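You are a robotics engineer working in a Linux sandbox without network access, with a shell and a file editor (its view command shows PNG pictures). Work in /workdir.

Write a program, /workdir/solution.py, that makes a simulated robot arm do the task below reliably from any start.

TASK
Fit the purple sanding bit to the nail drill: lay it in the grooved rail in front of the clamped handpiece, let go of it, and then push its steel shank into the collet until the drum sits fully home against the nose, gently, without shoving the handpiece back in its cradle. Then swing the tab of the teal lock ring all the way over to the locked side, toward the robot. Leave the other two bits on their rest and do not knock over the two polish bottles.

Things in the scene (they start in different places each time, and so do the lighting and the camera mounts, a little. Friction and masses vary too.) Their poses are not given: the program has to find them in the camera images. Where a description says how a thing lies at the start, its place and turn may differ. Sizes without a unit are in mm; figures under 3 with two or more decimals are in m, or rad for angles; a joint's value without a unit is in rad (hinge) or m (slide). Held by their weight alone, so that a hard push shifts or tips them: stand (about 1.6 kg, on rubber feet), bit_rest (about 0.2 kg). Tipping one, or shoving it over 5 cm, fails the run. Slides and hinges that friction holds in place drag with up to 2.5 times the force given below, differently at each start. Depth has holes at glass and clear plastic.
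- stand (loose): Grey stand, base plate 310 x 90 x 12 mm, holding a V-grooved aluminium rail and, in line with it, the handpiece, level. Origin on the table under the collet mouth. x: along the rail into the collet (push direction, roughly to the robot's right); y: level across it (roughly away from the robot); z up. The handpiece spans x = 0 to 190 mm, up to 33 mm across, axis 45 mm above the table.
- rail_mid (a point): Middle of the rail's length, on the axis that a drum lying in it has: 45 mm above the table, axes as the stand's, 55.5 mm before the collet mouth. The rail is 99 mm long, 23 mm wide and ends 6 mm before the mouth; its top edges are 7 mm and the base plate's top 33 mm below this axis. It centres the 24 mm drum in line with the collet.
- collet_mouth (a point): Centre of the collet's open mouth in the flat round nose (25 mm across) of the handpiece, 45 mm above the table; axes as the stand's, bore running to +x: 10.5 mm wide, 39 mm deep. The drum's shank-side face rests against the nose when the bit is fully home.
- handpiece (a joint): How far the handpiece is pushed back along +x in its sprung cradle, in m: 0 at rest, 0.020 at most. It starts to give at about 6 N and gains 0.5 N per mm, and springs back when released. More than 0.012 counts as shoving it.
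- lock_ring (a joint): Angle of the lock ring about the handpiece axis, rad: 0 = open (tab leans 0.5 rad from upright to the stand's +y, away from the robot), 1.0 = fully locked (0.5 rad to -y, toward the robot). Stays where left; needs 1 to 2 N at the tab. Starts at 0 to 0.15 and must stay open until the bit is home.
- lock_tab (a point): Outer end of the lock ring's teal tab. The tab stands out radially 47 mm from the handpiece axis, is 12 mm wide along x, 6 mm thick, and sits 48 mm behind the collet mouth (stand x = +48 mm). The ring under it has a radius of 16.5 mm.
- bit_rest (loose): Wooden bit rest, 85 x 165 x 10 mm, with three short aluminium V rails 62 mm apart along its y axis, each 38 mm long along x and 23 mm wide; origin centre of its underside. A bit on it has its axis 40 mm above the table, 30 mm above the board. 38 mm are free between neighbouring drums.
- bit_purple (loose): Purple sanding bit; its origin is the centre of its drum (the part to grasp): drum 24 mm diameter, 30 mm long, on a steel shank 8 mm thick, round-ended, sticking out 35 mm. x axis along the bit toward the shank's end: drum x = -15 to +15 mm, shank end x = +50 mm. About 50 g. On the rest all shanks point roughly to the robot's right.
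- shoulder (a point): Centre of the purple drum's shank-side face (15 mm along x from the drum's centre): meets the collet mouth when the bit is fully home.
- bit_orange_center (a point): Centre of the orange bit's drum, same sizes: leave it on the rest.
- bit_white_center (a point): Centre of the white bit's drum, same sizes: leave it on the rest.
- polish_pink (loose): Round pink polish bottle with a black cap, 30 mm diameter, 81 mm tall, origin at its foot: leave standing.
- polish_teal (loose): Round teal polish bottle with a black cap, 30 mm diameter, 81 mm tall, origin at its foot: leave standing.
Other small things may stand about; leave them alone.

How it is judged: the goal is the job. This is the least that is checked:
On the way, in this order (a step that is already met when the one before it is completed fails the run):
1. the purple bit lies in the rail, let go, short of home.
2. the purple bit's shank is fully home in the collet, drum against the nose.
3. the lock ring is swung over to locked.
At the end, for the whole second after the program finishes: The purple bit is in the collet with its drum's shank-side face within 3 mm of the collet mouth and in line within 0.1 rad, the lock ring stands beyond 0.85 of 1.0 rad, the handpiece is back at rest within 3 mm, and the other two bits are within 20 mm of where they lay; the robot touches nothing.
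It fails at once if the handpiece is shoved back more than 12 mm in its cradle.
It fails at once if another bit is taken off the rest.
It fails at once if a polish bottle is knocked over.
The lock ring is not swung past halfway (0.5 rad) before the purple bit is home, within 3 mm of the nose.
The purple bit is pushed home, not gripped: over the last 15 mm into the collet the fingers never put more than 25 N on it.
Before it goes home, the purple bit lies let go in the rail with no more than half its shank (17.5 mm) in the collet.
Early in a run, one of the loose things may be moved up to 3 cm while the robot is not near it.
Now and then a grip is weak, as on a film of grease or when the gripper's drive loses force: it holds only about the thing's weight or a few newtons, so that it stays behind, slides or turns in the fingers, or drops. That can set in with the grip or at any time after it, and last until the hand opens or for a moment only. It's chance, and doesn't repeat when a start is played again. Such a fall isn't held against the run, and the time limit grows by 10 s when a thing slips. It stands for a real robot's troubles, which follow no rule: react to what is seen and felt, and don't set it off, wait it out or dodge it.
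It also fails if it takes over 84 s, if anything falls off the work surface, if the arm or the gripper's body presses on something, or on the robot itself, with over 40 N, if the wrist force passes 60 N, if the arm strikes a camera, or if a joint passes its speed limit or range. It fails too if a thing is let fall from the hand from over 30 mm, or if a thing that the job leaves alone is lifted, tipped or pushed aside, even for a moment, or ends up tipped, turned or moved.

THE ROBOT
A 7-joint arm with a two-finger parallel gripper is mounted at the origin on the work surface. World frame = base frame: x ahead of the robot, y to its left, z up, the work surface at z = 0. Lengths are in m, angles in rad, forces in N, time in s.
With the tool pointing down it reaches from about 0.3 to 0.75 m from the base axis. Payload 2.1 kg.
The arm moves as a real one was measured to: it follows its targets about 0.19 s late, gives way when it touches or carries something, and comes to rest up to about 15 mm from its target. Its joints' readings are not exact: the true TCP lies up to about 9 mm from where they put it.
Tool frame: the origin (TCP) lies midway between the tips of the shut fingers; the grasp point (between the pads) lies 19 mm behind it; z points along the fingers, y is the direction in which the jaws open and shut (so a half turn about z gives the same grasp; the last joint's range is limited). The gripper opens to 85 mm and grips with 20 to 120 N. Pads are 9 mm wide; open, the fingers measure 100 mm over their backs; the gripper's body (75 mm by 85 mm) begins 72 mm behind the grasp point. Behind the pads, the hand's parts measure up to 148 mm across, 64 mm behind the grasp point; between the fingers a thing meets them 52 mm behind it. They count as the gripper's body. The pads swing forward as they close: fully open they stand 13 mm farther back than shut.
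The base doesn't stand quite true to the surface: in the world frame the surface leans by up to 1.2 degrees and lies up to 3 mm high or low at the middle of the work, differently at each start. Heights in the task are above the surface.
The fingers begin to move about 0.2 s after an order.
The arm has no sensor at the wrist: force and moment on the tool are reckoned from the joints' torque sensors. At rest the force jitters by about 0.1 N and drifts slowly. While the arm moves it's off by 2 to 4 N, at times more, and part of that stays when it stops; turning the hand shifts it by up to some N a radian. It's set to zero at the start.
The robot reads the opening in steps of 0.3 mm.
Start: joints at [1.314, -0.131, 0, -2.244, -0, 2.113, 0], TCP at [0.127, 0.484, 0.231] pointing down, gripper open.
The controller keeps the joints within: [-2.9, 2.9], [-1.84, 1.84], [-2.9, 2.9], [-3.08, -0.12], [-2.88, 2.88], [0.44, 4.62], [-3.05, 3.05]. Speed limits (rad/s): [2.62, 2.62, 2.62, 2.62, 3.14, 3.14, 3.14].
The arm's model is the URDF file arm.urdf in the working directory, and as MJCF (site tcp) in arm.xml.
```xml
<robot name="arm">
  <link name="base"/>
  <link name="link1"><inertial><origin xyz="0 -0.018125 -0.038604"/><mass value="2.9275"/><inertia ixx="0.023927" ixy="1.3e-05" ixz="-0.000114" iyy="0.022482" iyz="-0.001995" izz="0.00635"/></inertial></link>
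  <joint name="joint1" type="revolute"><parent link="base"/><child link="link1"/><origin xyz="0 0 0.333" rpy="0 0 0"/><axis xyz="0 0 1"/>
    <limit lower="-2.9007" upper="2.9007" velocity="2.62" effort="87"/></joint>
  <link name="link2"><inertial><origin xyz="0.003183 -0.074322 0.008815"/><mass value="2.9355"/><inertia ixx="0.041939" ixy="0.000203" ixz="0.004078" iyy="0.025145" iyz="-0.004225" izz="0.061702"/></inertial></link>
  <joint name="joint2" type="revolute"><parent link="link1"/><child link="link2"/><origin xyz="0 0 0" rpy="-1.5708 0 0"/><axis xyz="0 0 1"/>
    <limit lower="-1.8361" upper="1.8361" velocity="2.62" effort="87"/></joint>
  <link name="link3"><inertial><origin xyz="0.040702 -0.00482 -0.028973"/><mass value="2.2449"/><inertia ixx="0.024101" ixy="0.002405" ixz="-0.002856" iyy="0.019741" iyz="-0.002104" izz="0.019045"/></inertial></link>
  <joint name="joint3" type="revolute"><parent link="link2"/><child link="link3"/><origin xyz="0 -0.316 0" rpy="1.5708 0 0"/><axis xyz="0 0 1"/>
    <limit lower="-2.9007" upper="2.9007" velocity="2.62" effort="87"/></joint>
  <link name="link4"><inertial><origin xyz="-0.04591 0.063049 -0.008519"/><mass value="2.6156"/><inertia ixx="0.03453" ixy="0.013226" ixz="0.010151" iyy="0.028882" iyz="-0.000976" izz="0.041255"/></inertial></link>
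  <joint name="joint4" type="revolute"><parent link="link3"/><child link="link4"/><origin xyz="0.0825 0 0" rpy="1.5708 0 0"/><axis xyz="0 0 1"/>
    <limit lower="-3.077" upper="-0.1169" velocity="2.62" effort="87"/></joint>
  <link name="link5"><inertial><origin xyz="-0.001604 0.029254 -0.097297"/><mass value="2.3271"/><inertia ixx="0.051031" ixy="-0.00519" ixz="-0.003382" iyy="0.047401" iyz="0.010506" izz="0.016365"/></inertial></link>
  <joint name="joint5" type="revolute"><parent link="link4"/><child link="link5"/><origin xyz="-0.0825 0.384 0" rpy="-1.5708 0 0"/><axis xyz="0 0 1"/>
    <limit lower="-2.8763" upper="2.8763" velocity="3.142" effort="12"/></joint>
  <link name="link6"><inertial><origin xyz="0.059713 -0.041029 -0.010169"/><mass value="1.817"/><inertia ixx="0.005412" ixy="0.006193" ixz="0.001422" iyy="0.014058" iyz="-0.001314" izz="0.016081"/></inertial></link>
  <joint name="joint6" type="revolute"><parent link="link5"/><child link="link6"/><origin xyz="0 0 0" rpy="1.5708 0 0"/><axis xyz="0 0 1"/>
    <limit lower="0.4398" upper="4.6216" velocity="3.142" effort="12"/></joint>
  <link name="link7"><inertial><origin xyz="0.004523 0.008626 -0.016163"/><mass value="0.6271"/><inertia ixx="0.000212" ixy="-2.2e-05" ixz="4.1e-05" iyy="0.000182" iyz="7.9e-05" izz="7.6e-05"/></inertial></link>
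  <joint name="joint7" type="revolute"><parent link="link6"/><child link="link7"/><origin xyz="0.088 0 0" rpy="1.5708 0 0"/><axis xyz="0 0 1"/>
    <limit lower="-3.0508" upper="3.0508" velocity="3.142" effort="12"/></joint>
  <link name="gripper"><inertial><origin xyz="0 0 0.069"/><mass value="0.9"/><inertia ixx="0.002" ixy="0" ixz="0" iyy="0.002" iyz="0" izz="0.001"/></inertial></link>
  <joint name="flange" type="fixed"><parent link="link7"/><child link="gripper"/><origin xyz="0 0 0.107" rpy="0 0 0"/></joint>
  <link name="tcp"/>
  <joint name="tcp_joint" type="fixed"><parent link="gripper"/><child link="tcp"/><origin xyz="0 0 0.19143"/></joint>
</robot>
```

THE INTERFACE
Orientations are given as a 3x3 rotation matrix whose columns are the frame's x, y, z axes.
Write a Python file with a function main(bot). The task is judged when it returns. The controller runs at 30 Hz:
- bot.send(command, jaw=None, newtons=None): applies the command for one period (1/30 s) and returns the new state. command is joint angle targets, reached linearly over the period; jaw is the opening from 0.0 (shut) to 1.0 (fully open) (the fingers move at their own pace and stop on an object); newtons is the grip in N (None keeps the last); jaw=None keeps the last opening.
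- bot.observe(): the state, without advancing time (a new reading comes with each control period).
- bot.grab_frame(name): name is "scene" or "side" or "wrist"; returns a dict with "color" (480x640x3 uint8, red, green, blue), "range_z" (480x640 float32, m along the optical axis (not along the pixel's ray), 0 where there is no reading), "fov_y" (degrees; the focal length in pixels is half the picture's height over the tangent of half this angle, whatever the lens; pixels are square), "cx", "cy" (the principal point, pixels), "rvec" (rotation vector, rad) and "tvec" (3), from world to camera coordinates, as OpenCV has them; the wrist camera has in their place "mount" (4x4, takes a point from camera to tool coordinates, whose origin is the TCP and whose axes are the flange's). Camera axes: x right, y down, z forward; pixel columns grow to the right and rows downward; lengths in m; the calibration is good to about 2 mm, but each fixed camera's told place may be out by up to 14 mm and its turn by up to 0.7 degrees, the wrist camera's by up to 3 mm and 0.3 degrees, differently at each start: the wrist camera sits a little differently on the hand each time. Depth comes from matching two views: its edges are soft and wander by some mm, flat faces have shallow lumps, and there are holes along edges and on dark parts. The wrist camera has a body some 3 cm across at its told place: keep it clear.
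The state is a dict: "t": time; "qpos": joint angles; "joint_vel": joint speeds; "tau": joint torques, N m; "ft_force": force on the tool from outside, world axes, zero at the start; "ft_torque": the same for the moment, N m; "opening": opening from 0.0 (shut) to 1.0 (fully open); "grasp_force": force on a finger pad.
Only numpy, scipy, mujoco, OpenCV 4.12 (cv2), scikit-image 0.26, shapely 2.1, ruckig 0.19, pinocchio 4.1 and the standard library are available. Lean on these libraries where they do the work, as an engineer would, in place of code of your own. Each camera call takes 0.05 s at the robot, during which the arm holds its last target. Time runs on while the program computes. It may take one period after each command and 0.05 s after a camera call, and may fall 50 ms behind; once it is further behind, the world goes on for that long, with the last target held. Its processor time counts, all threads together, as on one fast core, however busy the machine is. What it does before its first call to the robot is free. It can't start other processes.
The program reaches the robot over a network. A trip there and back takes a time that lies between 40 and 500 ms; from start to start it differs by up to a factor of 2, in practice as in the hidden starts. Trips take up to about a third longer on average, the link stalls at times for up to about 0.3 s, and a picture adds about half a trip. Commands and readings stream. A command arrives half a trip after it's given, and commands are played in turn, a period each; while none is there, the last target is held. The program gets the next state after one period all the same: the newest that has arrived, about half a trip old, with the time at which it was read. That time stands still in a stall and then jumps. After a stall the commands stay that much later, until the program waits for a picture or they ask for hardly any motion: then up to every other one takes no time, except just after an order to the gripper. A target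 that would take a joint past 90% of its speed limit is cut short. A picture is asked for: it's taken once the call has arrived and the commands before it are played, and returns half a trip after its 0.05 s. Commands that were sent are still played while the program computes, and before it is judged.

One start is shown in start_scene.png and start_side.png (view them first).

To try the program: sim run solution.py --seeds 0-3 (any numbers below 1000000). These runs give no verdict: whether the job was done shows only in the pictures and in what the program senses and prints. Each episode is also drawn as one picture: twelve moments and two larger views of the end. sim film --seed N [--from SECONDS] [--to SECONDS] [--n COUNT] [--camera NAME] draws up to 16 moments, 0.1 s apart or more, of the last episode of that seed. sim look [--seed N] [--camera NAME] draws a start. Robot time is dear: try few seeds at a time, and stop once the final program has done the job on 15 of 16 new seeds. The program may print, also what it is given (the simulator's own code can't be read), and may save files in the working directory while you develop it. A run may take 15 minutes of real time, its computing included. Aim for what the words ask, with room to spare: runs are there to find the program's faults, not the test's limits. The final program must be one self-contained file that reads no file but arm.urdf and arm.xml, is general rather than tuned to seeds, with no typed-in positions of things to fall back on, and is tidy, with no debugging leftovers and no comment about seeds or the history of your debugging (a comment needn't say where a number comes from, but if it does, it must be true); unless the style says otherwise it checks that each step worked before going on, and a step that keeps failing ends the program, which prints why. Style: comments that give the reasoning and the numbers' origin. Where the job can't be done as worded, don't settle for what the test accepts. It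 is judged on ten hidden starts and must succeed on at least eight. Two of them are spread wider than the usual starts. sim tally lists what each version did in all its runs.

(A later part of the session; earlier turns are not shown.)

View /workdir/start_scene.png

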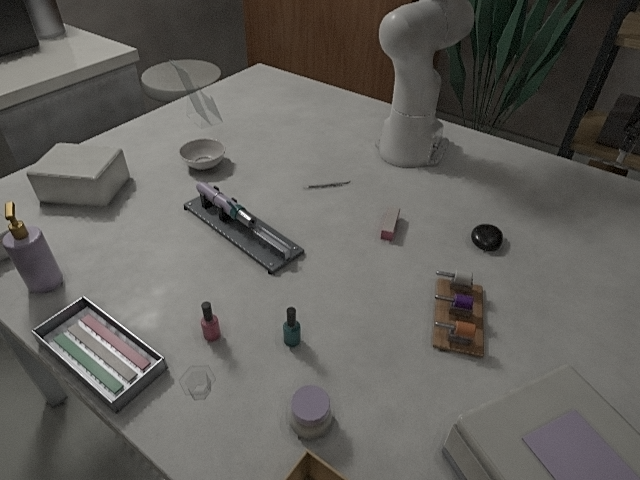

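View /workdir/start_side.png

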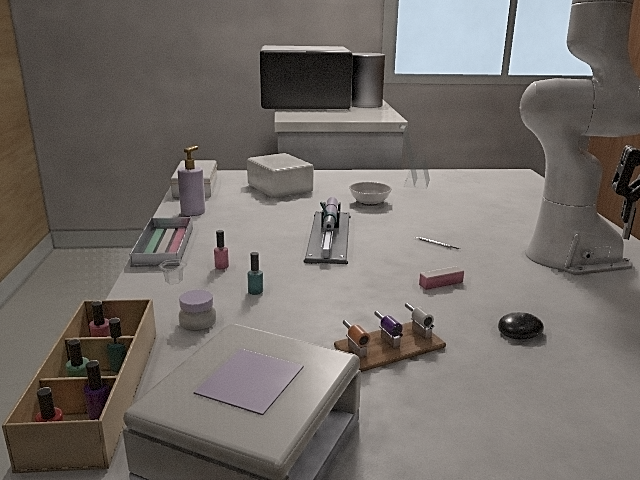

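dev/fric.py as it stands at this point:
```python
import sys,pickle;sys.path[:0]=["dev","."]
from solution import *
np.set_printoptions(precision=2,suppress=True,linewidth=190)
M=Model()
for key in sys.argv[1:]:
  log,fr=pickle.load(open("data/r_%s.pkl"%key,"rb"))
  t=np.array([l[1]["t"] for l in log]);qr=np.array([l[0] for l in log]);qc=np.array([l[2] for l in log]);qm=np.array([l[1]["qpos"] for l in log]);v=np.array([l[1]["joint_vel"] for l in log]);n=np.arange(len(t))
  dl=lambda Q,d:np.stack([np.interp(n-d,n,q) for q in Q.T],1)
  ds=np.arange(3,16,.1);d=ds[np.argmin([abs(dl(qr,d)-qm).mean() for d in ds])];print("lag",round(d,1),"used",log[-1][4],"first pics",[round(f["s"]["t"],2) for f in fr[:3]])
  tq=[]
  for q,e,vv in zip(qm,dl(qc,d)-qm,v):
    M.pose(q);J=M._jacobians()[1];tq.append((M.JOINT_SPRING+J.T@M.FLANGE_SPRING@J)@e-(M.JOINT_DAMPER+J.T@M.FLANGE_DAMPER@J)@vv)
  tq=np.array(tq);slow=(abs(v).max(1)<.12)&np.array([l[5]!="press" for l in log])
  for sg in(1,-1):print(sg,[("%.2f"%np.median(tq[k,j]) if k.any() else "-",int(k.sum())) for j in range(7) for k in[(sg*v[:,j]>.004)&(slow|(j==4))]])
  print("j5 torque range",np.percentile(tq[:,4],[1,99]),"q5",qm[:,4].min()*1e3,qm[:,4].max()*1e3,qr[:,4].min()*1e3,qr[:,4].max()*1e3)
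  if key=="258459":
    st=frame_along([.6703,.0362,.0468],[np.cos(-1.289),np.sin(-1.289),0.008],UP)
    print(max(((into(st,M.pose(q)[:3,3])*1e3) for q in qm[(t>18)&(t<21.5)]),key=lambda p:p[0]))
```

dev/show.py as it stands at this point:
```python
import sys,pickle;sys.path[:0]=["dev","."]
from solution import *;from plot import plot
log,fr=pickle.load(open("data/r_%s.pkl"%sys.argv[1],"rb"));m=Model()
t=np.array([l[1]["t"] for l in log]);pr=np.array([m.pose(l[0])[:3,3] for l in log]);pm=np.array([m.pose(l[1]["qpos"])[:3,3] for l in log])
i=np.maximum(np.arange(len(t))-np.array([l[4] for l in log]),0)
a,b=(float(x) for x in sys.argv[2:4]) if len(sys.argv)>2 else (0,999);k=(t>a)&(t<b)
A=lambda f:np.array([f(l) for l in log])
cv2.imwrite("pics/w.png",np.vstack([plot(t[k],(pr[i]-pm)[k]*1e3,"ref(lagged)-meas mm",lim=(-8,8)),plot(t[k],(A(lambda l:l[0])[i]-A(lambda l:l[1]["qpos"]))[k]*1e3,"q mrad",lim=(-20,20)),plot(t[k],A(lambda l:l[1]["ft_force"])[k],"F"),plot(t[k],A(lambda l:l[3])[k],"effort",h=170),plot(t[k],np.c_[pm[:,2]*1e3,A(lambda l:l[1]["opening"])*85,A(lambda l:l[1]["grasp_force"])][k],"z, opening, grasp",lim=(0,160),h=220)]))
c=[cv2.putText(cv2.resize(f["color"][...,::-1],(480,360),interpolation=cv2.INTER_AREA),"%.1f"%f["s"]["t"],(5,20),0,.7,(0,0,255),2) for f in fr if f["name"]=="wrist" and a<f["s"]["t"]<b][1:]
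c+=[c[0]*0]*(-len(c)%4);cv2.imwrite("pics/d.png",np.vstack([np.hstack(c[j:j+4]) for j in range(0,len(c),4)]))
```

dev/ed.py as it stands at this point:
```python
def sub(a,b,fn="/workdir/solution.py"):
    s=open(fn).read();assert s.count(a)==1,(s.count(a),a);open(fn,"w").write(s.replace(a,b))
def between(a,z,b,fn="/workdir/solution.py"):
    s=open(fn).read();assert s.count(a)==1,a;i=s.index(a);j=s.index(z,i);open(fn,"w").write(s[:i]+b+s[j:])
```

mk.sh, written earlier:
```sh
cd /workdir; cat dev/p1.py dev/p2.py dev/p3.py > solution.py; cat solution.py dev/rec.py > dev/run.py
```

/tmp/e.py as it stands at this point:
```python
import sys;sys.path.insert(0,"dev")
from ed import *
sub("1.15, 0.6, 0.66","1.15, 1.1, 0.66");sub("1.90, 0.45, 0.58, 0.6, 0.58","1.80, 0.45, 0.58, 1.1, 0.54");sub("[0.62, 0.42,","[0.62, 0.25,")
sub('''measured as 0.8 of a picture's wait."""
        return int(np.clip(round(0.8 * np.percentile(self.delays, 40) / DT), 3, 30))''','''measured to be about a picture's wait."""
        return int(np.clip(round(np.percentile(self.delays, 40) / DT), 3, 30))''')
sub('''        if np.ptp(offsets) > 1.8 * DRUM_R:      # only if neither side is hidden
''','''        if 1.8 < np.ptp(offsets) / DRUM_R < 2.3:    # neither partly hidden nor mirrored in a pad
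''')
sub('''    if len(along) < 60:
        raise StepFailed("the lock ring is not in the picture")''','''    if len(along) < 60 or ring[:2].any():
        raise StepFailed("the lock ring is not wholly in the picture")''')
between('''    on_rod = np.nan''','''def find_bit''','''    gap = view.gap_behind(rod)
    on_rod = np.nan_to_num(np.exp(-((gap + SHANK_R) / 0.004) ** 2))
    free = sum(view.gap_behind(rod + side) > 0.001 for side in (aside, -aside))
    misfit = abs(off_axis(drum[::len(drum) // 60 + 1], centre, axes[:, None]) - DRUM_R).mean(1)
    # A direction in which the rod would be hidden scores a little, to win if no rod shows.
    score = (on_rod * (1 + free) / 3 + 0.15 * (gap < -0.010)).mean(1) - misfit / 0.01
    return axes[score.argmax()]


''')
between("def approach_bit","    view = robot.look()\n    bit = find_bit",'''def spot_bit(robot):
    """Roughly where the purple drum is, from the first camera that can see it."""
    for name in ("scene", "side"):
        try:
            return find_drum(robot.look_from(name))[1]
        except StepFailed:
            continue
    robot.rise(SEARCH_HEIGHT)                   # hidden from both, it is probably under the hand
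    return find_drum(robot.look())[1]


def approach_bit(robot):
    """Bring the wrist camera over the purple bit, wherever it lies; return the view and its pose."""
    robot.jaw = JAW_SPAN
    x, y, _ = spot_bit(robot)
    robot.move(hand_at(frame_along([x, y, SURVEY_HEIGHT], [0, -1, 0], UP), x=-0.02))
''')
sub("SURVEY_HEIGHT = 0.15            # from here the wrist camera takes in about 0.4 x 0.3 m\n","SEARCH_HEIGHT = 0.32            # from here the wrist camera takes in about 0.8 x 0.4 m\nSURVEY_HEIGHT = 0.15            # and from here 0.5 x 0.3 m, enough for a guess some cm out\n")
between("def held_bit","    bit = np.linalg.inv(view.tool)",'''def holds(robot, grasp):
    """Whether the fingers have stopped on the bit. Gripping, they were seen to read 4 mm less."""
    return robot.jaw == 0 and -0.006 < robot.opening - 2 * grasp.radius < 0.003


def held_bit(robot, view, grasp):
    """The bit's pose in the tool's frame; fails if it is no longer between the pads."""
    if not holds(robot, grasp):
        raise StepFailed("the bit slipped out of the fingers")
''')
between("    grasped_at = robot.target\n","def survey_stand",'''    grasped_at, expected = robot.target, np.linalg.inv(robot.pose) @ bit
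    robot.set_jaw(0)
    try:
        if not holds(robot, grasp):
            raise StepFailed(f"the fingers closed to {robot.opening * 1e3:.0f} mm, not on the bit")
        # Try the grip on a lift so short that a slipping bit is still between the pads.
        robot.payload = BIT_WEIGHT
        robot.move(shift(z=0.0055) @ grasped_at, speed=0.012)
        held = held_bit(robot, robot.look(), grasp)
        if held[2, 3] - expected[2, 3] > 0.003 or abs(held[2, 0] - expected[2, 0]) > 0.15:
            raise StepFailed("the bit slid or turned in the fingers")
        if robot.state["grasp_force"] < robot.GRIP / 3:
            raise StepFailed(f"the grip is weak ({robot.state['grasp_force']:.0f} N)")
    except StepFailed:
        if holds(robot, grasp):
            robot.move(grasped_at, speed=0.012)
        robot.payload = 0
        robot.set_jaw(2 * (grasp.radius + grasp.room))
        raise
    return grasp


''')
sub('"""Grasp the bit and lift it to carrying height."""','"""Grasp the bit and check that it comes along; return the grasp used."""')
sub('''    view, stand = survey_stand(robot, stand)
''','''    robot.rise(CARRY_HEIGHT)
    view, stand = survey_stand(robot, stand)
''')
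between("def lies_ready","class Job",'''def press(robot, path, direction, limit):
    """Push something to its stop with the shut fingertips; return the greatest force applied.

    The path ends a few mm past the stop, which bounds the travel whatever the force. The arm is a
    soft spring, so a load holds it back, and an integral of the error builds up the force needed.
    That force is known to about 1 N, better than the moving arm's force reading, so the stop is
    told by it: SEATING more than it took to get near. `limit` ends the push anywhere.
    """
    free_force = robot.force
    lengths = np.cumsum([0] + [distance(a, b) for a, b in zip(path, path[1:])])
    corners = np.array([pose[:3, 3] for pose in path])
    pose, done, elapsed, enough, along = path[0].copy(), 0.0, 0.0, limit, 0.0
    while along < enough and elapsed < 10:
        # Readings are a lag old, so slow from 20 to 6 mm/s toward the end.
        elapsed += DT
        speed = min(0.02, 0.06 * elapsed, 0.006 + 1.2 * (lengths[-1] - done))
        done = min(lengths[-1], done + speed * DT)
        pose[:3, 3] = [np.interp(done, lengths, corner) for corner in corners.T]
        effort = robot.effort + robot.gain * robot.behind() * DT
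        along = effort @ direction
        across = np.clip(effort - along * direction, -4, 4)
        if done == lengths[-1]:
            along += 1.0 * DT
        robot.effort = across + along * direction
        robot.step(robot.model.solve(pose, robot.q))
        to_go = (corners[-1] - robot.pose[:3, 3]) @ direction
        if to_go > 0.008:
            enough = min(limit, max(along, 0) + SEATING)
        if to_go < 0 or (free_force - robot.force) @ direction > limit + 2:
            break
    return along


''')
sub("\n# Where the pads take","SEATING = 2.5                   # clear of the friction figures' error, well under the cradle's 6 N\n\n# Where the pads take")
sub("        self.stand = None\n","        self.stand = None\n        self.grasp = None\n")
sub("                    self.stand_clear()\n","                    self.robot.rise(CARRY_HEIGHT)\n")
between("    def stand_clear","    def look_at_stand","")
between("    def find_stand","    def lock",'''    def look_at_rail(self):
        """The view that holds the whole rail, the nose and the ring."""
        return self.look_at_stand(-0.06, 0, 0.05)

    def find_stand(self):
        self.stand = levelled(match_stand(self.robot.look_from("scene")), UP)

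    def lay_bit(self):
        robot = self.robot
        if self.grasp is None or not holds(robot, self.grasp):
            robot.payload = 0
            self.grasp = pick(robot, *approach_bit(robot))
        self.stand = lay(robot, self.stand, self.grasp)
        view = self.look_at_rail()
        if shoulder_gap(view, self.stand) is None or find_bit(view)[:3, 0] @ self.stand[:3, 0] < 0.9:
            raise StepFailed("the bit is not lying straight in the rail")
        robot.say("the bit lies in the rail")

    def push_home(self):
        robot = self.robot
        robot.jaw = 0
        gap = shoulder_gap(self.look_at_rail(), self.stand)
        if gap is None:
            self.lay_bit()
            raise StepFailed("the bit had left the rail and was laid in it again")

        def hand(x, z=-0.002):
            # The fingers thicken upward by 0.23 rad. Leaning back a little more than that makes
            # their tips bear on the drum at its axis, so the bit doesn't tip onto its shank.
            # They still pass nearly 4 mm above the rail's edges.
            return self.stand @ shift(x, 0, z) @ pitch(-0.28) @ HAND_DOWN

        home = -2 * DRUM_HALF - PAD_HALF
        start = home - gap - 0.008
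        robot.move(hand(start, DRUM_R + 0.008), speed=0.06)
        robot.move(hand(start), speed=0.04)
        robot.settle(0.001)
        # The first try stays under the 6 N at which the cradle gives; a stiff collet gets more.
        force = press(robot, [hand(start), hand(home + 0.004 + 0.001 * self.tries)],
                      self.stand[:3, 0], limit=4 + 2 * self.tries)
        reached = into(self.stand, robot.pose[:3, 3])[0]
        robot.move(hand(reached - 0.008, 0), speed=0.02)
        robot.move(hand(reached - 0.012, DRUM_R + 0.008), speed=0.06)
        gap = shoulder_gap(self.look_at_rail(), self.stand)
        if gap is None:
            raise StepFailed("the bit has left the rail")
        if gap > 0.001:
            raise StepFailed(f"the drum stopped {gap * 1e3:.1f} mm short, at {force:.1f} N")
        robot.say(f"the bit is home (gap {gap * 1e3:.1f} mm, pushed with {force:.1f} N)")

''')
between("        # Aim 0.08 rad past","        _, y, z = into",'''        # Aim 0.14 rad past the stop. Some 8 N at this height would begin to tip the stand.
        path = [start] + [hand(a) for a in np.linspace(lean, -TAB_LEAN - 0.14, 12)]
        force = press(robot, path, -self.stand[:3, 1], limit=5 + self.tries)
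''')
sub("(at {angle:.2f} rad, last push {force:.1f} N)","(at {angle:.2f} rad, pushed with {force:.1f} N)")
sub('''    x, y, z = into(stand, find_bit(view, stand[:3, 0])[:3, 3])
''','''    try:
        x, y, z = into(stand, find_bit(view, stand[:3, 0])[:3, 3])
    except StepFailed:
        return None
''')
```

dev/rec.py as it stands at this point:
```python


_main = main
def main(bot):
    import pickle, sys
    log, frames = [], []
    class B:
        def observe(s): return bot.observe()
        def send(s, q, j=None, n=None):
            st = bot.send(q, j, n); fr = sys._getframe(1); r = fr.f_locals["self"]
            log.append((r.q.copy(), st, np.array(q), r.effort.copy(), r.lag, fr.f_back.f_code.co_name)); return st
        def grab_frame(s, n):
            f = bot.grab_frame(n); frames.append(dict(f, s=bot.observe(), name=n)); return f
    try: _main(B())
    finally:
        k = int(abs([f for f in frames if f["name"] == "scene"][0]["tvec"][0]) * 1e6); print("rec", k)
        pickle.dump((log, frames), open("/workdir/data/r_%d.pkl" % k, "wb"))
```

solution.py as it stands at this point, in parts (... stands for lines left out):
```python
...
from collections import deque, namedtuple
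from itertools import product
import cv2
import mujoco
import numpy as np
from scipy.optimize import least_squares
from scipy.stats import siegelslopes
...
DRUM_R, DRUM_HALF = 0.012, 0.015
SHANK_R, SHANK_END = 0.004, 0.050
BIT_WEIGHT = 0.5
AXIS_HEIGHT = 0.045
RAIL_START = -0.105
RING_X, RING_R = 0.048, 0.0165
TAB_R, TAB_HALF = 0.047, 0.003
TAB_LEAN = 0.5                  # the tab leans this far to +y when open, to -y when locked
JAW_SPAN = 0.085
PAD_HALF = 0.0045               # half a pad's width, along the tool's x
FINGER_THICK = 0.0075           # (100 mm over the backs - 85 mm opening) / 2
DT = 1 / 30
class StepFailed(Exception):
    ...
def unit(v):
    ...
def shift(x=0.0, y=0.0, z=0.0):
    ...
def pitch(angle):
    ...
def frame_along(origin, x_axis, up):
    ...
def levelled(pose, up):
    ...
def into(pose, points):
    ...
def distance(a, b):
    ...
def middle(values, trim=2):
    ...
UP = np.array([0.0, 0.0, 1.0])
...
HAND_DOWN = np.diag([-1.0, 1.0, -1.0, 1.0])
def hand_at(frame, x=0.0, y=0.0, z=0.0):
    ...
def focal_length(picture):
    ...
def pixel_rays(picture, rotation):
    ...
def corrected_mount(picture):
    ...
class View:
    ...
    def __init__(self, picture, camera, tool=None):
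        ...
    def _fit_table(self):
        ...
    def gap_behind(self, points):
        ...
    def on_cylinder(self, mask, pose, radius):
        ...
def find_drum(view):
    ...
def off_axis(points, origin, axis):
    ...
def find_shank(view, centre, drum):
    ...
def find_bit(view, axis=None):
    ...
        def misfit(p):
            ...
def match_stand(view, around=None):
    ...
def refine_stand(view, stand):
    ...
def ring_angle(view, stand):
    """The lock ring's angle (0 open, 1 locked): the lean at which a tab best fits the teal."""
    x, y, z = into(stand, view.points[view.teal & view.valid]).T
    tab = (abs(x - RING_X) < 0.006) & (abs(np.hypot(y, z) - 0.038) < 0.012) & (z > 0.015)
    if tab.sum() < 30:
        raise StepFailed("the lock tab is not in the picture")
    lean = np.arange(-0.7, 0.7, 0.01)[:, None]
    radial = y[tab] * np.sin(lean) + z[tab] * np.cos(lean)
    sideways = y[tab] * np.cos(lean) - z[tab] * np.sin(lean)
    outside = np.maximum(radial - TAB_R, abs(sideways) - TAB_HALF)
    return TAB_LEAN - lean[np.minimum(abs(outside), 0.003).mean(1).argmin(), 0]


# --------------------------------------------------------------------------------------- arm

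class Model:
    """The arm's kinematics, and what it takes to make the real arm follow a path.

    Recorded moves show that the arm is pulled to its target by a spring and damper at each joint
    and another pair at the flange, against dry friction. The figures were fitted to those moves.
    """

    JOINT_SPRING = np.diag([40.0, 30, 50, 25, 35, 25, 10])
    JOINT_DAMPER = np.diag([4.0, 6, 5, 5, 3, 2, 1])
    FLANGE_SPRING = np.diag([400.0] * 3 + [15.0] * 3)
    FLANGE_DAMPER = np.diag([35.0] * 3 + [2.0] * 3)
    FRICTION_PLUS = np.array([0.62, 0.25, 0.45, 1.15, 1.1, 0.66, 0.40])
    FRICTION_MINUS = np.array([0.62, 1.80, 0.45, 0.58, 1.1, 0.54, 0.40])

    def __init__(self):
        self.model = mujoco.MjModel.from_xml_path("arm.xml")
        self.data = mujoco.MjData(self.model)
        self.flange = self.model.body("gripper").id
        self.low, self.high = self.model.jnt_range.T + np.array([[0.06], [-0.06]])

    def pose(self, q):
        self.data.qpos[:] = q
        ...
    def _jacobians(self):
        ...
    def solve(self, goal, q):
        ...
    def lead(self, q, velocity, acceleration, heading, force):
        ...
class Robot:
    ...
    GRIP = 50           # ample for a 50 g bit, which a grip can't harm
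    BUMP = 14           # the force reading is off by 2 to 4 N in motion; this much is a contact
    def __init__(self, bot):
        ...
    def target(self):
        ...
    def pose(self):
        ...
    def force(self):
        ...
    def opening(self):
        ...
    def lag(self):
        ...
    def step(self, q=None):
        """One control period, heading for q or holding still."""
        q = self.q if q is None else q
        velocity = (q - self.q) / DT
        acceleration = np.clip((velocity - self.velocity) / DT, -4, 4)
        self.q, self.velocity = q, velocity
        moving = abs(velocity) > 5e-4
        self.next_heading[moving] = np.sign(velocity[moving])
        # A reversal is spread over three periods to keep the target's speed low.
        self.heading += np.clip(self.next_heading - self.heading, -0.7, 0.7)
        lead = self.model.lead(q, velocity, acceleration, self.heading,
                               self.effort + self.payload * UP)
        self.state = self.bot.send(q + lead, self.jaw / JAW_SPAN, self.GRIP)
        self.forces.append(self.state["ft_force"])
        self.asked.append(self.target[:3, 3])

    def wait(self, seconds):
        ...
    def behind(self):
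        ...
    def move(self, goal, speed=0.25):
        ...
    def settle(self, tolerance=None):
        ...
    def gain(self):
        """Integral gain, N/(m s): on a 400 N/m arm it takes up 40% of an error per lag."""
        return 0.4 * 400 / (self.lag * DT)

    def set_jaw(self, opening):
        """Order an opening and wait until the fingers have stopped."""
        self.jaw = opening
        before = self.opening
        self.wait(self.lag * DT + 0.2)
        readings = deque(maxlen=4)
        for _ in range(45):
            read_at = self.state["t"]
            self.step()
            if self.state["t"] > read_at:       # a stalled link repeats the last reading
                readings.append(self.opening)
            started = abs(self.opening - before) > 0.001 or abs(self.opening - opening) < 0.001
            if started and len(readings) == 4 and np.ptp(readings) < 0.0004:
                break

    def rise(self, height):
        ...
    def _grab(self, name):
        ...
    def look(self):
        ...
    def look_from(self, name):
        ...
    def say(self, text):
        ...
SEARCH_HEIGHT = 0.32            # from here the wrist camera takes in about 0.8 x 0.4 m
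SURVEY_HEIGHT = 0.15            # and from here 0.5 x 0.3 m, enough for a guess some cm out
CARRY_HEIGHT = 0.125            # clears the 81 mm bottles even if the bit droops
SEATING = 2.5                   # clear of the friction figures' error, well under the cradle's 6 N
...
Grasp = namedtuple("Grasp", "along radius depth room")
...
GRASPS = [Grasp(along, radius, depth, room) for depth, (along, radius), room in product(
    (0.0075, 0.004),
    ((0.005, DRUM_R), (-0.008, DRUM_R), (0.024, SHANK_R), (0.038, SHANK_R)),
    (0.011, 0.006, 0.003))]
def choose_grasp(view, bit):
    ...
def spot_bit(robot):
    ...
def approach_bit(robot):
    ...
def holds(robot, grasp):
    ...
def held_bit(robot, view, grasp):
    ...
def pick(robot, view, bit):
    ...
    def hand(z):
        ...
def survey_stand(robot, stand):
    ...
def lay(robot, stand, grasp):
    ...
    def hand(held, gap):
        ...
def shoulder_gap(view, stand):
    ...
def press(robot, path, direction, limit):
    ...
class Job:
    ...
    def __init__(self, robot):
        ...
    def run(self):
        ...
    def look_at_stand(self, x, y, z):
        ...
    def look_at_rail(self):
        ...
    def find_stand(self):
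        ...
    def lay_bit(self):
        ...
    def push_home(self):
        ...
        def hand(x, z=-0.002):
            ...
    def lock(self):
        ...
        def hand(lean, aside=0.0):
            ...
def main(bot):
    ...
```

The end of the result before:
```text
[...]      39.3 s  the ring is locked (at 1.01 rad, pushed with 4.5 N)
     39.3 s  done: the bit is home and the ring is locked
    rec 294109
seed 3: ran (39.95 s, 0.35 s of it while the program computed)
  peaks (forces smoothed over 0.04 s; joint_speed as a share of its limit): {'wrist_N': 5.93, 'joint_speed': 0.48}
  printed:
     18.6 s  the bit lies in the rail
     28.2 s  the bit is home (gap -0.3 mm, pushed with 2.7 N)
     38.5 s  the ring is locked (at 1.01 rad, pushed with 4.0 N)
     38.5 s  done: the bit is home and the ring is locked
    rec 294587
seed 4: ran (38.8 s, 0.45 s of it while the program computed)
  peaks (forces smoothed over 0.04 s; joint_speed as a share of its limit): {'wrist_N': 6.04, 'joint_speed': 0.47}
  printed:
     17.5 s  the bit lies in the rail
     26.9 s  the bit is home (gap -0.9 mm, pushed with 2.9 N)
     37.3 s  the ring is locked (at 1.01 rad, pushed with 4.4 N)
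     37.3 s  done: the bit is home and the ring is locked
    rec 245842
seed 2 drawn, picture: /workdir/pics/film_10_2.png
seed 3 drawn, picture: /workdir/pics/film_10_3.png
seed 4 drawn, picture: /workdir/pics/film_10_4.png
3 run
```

```bash
cd /workdir; for k in 294109 294587 245842; do python dev/replay.py $k; done; python dev/fric.py 294109 294587 245842; python dev/show.py 245842
```

View /workdir/pics/d.png

View /workdir/pics/w.png

```text
mount fix [-1.5  0.1 -0.9] lag 12
  4.0 open 85.1 v 0.001 bit [602.  209.   44.2] h 40.0 tool [-28.3  16.6 106.1] ax [-95.5 -29.3   3.1]
  5.4 open 85.1 v 0.001 bit [600.5 208.9  43.8] h 40.0 tool [ 0.2 -2.  63.1] ax [-100.     2.5    0.7]
  6.7 open 46.0 v 0.001 bit [599.4 209.2  43.8] h 39.9 tool [ 4.9 -0.8 18.4] ax [-100.     1.2   -0.1]
  9.9 open 20.3 v 0.000 bit [598.7 209.2  47.6] h 43.7 tool [ 5.4 -0.6 -6.7] ax [-100.    -1.2    0. ]
 12.8 open 20.3 v 0.001 bit [584.  -91.9 131.7] h 132.3 tool [ 5.6 -0.6 -6.7] ax [-100.    -1.7   -0.2] | stand [ 627.7 -150.4   45.2] yaw -1.816 ringL 17.1 nose 99.0 ang 0.07 drum [-46.7 -54.9  87.3]
 14.9 open 20.3 v 0.000 bit [640.4 -92.   63.9] h 64.0 tool [ 5.4 -0.6 -6.7] ax [-100.    -1.5    0.1] | stand [ 627.2 -150.    44.5] yaw -1.803 ringL 17.3 nose 99.0 ang 0.09 drum [-59.6  -0.2  19. ]
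 18.6 open 40.0 v 0.002 bit [641.9 -91.5  45.3] h 45.3 tool [-1.   0.6 50.1] ax [-100.    -0.9    1.1] | stand [ 627.7 -150.5   44.6] yaw -1.803 ringL 17.3 nose 99.0 ang 0.08 drum [-60.7   0.3   0.4]
 19.8 open 0.0 v 0.001 bit [641.7 -92.4  45.3] h 45.4 tool [-1.9  0.6 50.1] ax [-100.    -0.6    0.8] | stand [ 627.7 -150.6   44.6] yaw -1.804 ringL 17.2 nose 99.0 ang 0.09 drum [-59.7   0.2   0.4]
 28.1 open 0.0 v 0.001 bit [ 630.9 -137.4   45.4] h 45.8 tool [-47.4   0.   48.1] ax [-97.7  13.8 -16.5] | stand [ 627.6 -150.6   44.6] yaw -1.800 ringL 17.1 nose 99.0 ang 0.09 drum [-15.   -0.1   0.2]
 30.1 open 0.0 v 0.001 the purple bit is not in the picture | stand [ 626.4 -152.3   43.5] yaw -1.806 ringL 16.8 nose 99.0 ang 0.09 | the purple bit is not in the picture
 39.3 open 0.0 v 0.001 bit [ 631.  -137.4   45.5] h 45.8 tool [-25.9  15.8  69. ] ax [-98.   14.3 -14. ] | stand [ 627.7 -150.9   44.7] yaw -1.811 ringL 16.9 nose 99.0 ang 1.01 drum [-14.9  -0.2   0.3]
mount fix [ 0.6 -0.1  0.5] lag 12
  3.5 open 85.1 v 0.001 bit [448.5 281.1  39. ] h 39.9 tool [-20.3   7.6 111.4] ax [-96.7  25.4   0.8]
  4.8 open 85.1 v 0.002 bit [446.8 280.9  39.3] h 40.0 tool [ 2.  -1.9 62.5] ax [-99.9  -3.1   0.7]
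  6.1 open 46.0 v 0.002 bit [445.4 280.9  39.2] h 40.0 tool [ 6.2 -1.3 19.4] ax [-99.9   4.2   0.4]
 10.2 open 20.3 v 0.001 bit [444.6 280.5  44. ] h 44.8 tool [ 5.1 -1.  -6.8] ax [-100.    -0.8    0.2]
 12.6 open 20.3 v 0.001 bit [437.7  86.1 131.9] h 134.2 tool [ 5.3 -0.8 -6.8] ax [-100.    -1.2    0. ] | stand [497.4  27.5  44.9] yaw -1.518 ringL 17.0 nose 99.0 ang 0.13 drum [-61.8 -52.8  89.3]
 14.7 open 20.3 v 0.001 bit [492.2  88.5  63.6] h 64.6 tool [ 5.3 -0.8 -6.9] ax [-100.    -2.1    0.1] | stand [496.2  27.2  43.9] yaw -1.502 ringL 17.4 nose 99.0 ang 0.16 drum [-61.3   0.8  19.7]
 18.6 open 40.0 v 0.001 bit [493.8  88.1  44.3] h 45.2 tool [ 0.3  1.3 50.7] ax [-100.    -1.1   -0. ] | stand [497.3  27.1  44. ] yaw -1.507 ringL 17.4 nose 99.0 ang 0.16 drum [-61.1   0.4   0.2]
 19.8 open 0.0 v 0.001 bit [493.9  86.8  44.4] h 45.3 tool [-1.   1.2 50.2] ax [-100.    -0.7    0.5] | stand [497.2  27.1  44. ] yaw -1.502 ringL 17.3 nose 99.0 ang 0.16 drum [-59.7   0.9   0.3]
 28.2 open 0.0 v 0.001 bit [496.8  40.2  45.3] h 46.3 tool [-47.4   0.5  48.4] ax [-97.5   8.3 -20.5] | stand [497.2  26.9  44. ] yaw -1.503 ringL 17.2 nose 99.0 ang 0.16 drum [-14.7   0.4   0.2]
 30.2 open 0.0 v 0.001 the purple bit is not in the picture | stand [496.8  24.6  43.2] yaw -1.513 ringL 17.0 nose 99.0 ang 0.16 | the purple bit is not in the picture
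 38.5 open 0.0 v 0.001 bit [497.   40.2  45.3] h 46.0 tool [-27.2  16.4  69.8] ax [-97.4   8.3 -20.9] | stand [497.2  26.6  44.3] yaw -1.508 ringL 16.8 nose 99.0 ang 1.01 drum [-14.8   0.7   0.2]
mount fix [ 1.5 -0.3 -2.2] lag 11
  3.7 open 85.1 v 0.001 bit [556.8 231.3  45.3] h 39.4 tool [-17.7  15.8 105. ] ax [-98.7 -15.8  -0.7]
  5.1 open 85.1 v 0.001 bit [555.9 230.8  45.1] h 39.8 tool [-1.5 -2.2 64.1] ax [-100.    -0.3    0.4]
  6.4 open 46.0 v 0.001 bit [554.2 230.8  44.7] h 39.6 tool [ 4.7 -1.6 18.7] ax [-100.     1.4    0. ]
  9.4 open 20.3 v 0.001 bit [552.9 231.4  49.4] h 44.4 tool [ 5.5 -1.8 -6.7] ax [-100.    -0.1   -0.5]
 11.9 open 20.3 v 0.001 bit [578.2  18.8 132.3] h 126.6 tool [ 5.7 -2.8 -6.9] ax [-100.     0.    -0.3] | stand [631.  -41.9  51.9] yaw -1.820 ringL 17.0 nose 99.0 ang 0.08 drum [-45.2 -65.   81.6]
 13.9 open 20.3 v 0.001 bit [644.6  17.7  69.9] h 65.0 tool [ 5.7 -0.4 -6.6] ax [-100.    -0.    -0.1] | stand [630.4 -42.1  50.5] yaw -1.804 ringL 17.2 nose 99.0 ang 0.11 drum [-61.3   0.3  19.9]
 17.5 open 40.0 v 0.001 bit [645.5  17.   50.2] h 45.1 tool [-0.3  1.  50.4] ax [-100.    -1.4    0.1] | stand [631.2 -42.5  50.7] yaw -1.805 ringL 17.1 nose 99.0 ang 0.10 drum [-61.2   0.1   0.1]
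 18.6 open 0.0 v 0.001 bit [645.3  16.   50.3] h 45.1 tool [-1.2  1.  50.3] ax [-100.    -0.9    0.3] | stand [631.  -42.4  50.7] yaw -1.801 ringL 17.2 nose 99.0 ang 0.10 drum [-60.1   0.5   0.2]
 26.9 open 0.0 v 0.001 bit [634.1 -30.3  51.7] h 46.1 tool [-50.5   0.8  47.7] ax [-97.1   3.  -23.8] | stand [631.1 -42.6  50.7] yaw -1.804 ringL 17.0 nose 99.0 ang 0.10 drum [-14.1  -0.1  -0. ]
 28.8 open 0.0 v 0.002 the purple bit is not in the picture | stand [629.8 -44.9  50. ] yaw -1.810 ringL 17.0 nose 99.0 ang 0.10 | the purple bit is not in the picture
 37.3 open 0.0 v 0.001 bit [633.9 -30.   51.8] h 45.9 tool [-26.6  16.1  69.7] ax [-97.5  -4.3 -21.7] | stand [630.8 -43.   51.1] yaw -1.812 ringL 16.7 nose 99.0 ang 1.01 drum [-14.6   0.   -0. ]
lag 10.7 used 12 first pics [0.29, 0.68, 1.16]
1 [('0.60', 64), ('0.06', 98), ('0.06', 21), ('1.35', 86), ('1.01', 49), ('0.73', 72), ('0.38', 55)]
-1 [('-0.92', 33), ('-2.13', 64), ('-0.87', 15), ('-0.48', 45), ('-1.40', 130), ('-0.50', 95), ('-0.41', 48)]
j5 torque range [-1.7   1.53] q5 -371.5121627074491 18.250837434000385 -378.89973469243023 8.73152924452131
lag 11.2 used 12 first pics [0.28, 0.72, 1.21]
1 [('0.68', 35), ('0.27', 102), ('0.79', 22), ('1.08', 74), ('1.02', 76), ('0.76', 70), ('0.36', 47)]
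-1 [('-0.40', 32), ('-1.75', 59), ('-0.19', 4), ('-0.60', 41), ('-1.35', 167), ('-0.52', 83), ('-0.42', 51)]
j5 torque range [-1.62  1.07] q5 -503.4926123518479 8.938616408068075 -512.9275974394442 6.364387594307353
lag 10.8 used 11 first pics [0.29, 0.65, 1.06]
1 [('0.48', 36), ('-0.18', 104), ('0.16', 18), ('1.25', 86), ('1.00', 50), ('0.70', 76), ('0.36', 44)]
-1 [('-0.49', 36), ('-1.75', 60), ('-0.25', 6), ('-0.39', 48), ('-1.38', 174), ('-0.56', 91), ('-0.40', 57)]
j5 torque range [-1.78  1.08] q5 -350.0291378276759 5.626700586944332 -357.11038561878973 0.022599614000029255
```

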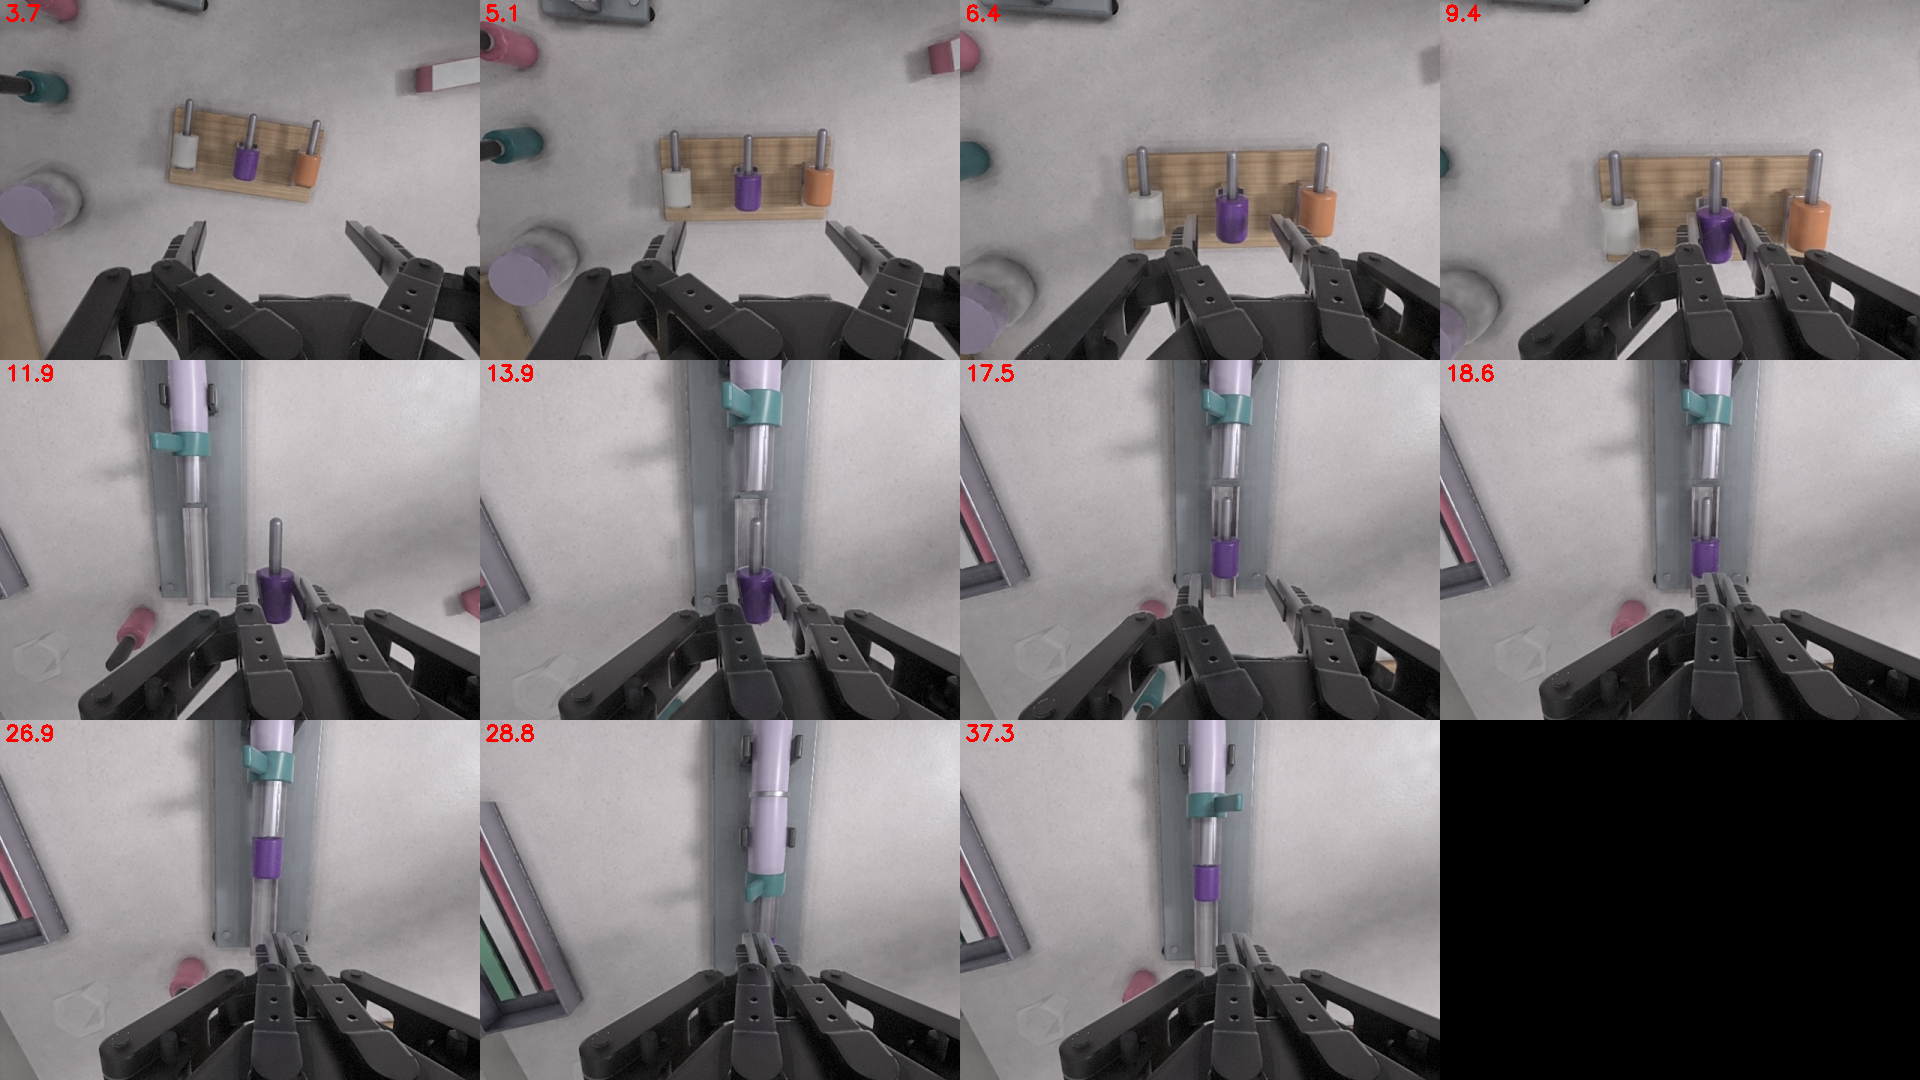

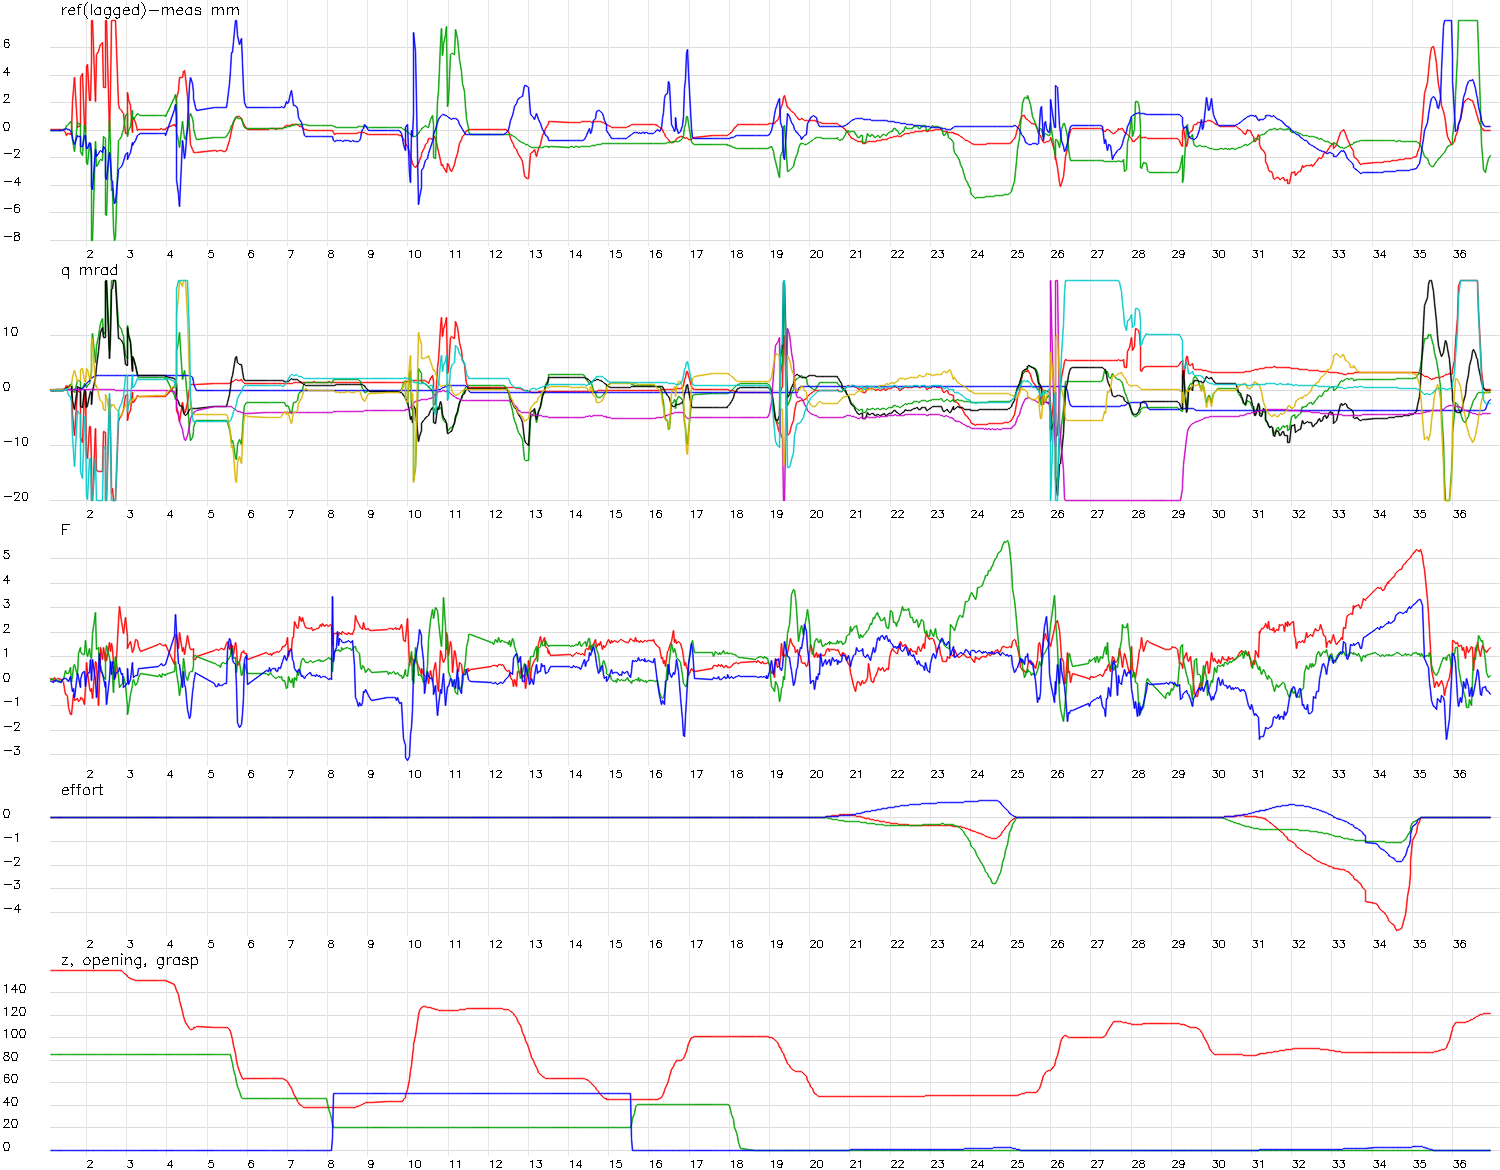

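```bash
cd /workdir; cat > /tmp/e.py <<'E'
import sys;sys.path.insert(0,"dev")
from ed import *
between("    FRICTION_PLUS = ","\n    def __init__(self):\n        self.model = mujoco",'''    FRICTION_PLUS = np.array([0.62, 0.20, 0.45, 1.20, 1.00, 0.70, 0.37])
    FRICTION_MINUS = np.array([0.60, 1.80, 0.45, 0.55, 1.33, 0.53, 0.40])
''')
between("def press","class Job",'''def press(robot, path, direction, limit):
    """Push something to its stop with the shut fingertips; return the force applied at the end.

    The path ends a few mm past the stop, which bounds the travel whatever the force. The arm is a
    soft spring, so a load holds it back, and an integral of the error builds up the force needed.
    That force is known to about 1 N, better than the moving arm's force reading, so the stop is
    told by it: SEATING more than it took to get near. `limit` ends the push anywhere.
    """
    free_force = robot.force
    lengths = np.cumsum([0] + [distance(a, b) for a, b in zip(path, path[1:])])
    corners = np.array([pose[:3, 3] for pose in path])
    pose, done, applied, enough = path[0].copy(), 0.0, 0.0, limit
    for elapsed in np.arange(DT, 10, DT):
        # Readings are a lag old, so slow from 20 to 6 mm/s toward the end.
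        speed = min(0.02, 0.06 * elapsed, 0.006 + 1.2 * (lengths[-1] - done))
        done = min(lengths[-1], done + speed * DT)
        pose[:3, 3] = [np.interp(done, lengths, corner) for corner in corners.T]
        if not robot.step(robot.model.solve(pose, robot.q)):
            continue
        behind = robot.behind()
        effort = robot.effort + robot.gain * behind * DT
        along = effort @ direction
        across = np.clip(effort - along * direction, -4, 4)
        if done == lengths[-1]:
            along += 1.0 * DT                   # 1 N/s, so that a small error can't drag it out
        robot.effort = across + along * direction
        applied = along + robot.STIFFNESS * behind @ direction
        to_go = (corners[-1] - robot.pose[:3, 3]) @ direction
        if to_go > 0.008:
            enough = min(limit, max(applied, 0.5) + SEATING)
        if to_go < 0 or applied > enough or (free_force - robot.force) @ direction > limit + 2:
            break
    return applied


''')
sub("SEATING = 2.5 ","SEATING = 3.0 ")
sub("limit=4 + 2 * self.tries","limit=5.5 + 2 * self.tries");sub("limit=5 + self.tries","limit=6 + 0.75 * self.tries")
sub('''"""One control period, heading for q or holding still."""''','''"""One control period, toward q or holding still. False if a stalled link gave no new reading."""''')
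sub('''        self.state = self.bot.send(''','''        read_at = self.state["t"]
        self.state = self.bot.send(''')
sub('''        self.asked.append(self.target[:3, 3])
''','''        self.asked.append(self.target[:3, 3])
        return self.state["t"] > read_at
''')
sub('''            read_at = self.state["t"]
            self.step()
            if self.state["t"] > read_at:       # a stalled link repeats the last reading
''','''            if self.step():
''')
sub('''on a 400 N/m arm it takes up 40% of an error per lag."""
        return 0.4 * 400 /''','''it takes up 40% of an error per lag, which is safely stable."""
        return 0.4 * self.STIFFNESS /''')
sub("    BUMP = 14 ","    STIFFNESS = 400     # N/m at the TCP, roughly, from the model's springs\n    BUMP = 14 ")
sub("self.look_at_stand(-0.06, 0, 0.05)","self.look_at_stand(-0.067, 0, 0.055)")
E
python /tmp/e.py; sh dev/mk.sh
cat > dev/mkdrop.py <<'E'
import sys
s=open("/workdir/dev/run.py").read()
s=s.replace("            st = bot.send(q, j, n);","""            f = sys._getframe(1)
            while f and f.f_code.co_name != "lay": f = f.f_back
            if f or cnt[0]: cnt[0] += 1
            if %d <= cnt[0] < %d + 6: j = 0.34
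            st = bot.send(q, j, n);"""%((int(sys.argv[1]),)*2)).replace("log, frames = [], []","log, frames, cnt = [], [], [0]")
open("/workdir/dev/drop.py","w").write(s)
E
python dev/mkdrop.py 28; sim run dev/drop.py --seeds 5;python dev/mkdrop.py 8; sim run dev/drop.py --seeds 6; python dev/mkdrop.py 68; sim run dev/drop.py --seeds 7
```

```text
seed 5: ran (47.5 s, 0.46 s of it while the program computed)
  peaks (forces smoothed over 0.04 s; joint_speed as a share of its limit): {'wrist_N': 7.02, 'joint_speed': 0.49}
  printed:
     11.1 s  lay_bit: the bit slipped out of the fingers
     27.7 s  the bit lies in the rail
     36.2 s  the bit is home (gap -0.5 mm, pushed with 3.6 N)
     46.0 s  the ring is locked (at 1.00 rad, pushed with 6.1 N)
     46.0 s  done: the bit is home and the ring is locked
    rec 316594
seed 5 drawn, picture: /workdir/pics/film_11_5.png
1 run
seed 6: ran (30.74 s, 0.19 s of it while the program computed)
  peaks (forces smoothed over 0.04 s; joint_speed as a share of its limit): {'wrist_N': 3.12, 'joint_speed': 0.49}
  printed:
     13.2 s  lay_bit: the bit slipped out of the fingers
     17.8 s  lay_bit: [0.263 0.142 0.041] is out of reach
     21.5 s  lay_bit: [0.263 0.142 0.041] is out of reach
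     25.2 s  lay_bit: [0.263 0.142 0.041] is out of reach
     28.9 s  lay_bit: [0.263 0.142 0.041] is out of reach
     29.2 s  giving up: lay_bit failed 5 times
    rec 272042
seed 6 drawn, picture: /workdir/pics/film_12_6.png
1 run
seed 7: ran (55.99 s, 0.24 s of it while the program computed)
  peaks (forces smoothed over 0.04 s; joint_speed as a share of its limit): {'wrist_N': 3.66, 'joint_speed': 0.47}
  printed:
     13.8 s  lay_bit: the bit slipped out of the fingers
     23.6 s  lay_bit: the purple bit is not in the picture
     33.7 s  lay_bit: the purple bit is not in the picture
     43.4 s  lay_bit: the bit slid or turned in the fingers
     53.7 s  lay_bit: the purple bit is not in the picture
     54.4 s  giving up: lay_bit failed 5 times
    rec 284501
seed 7 drawn, picture: /workdir/pics/film_13_7.png
1 run
```

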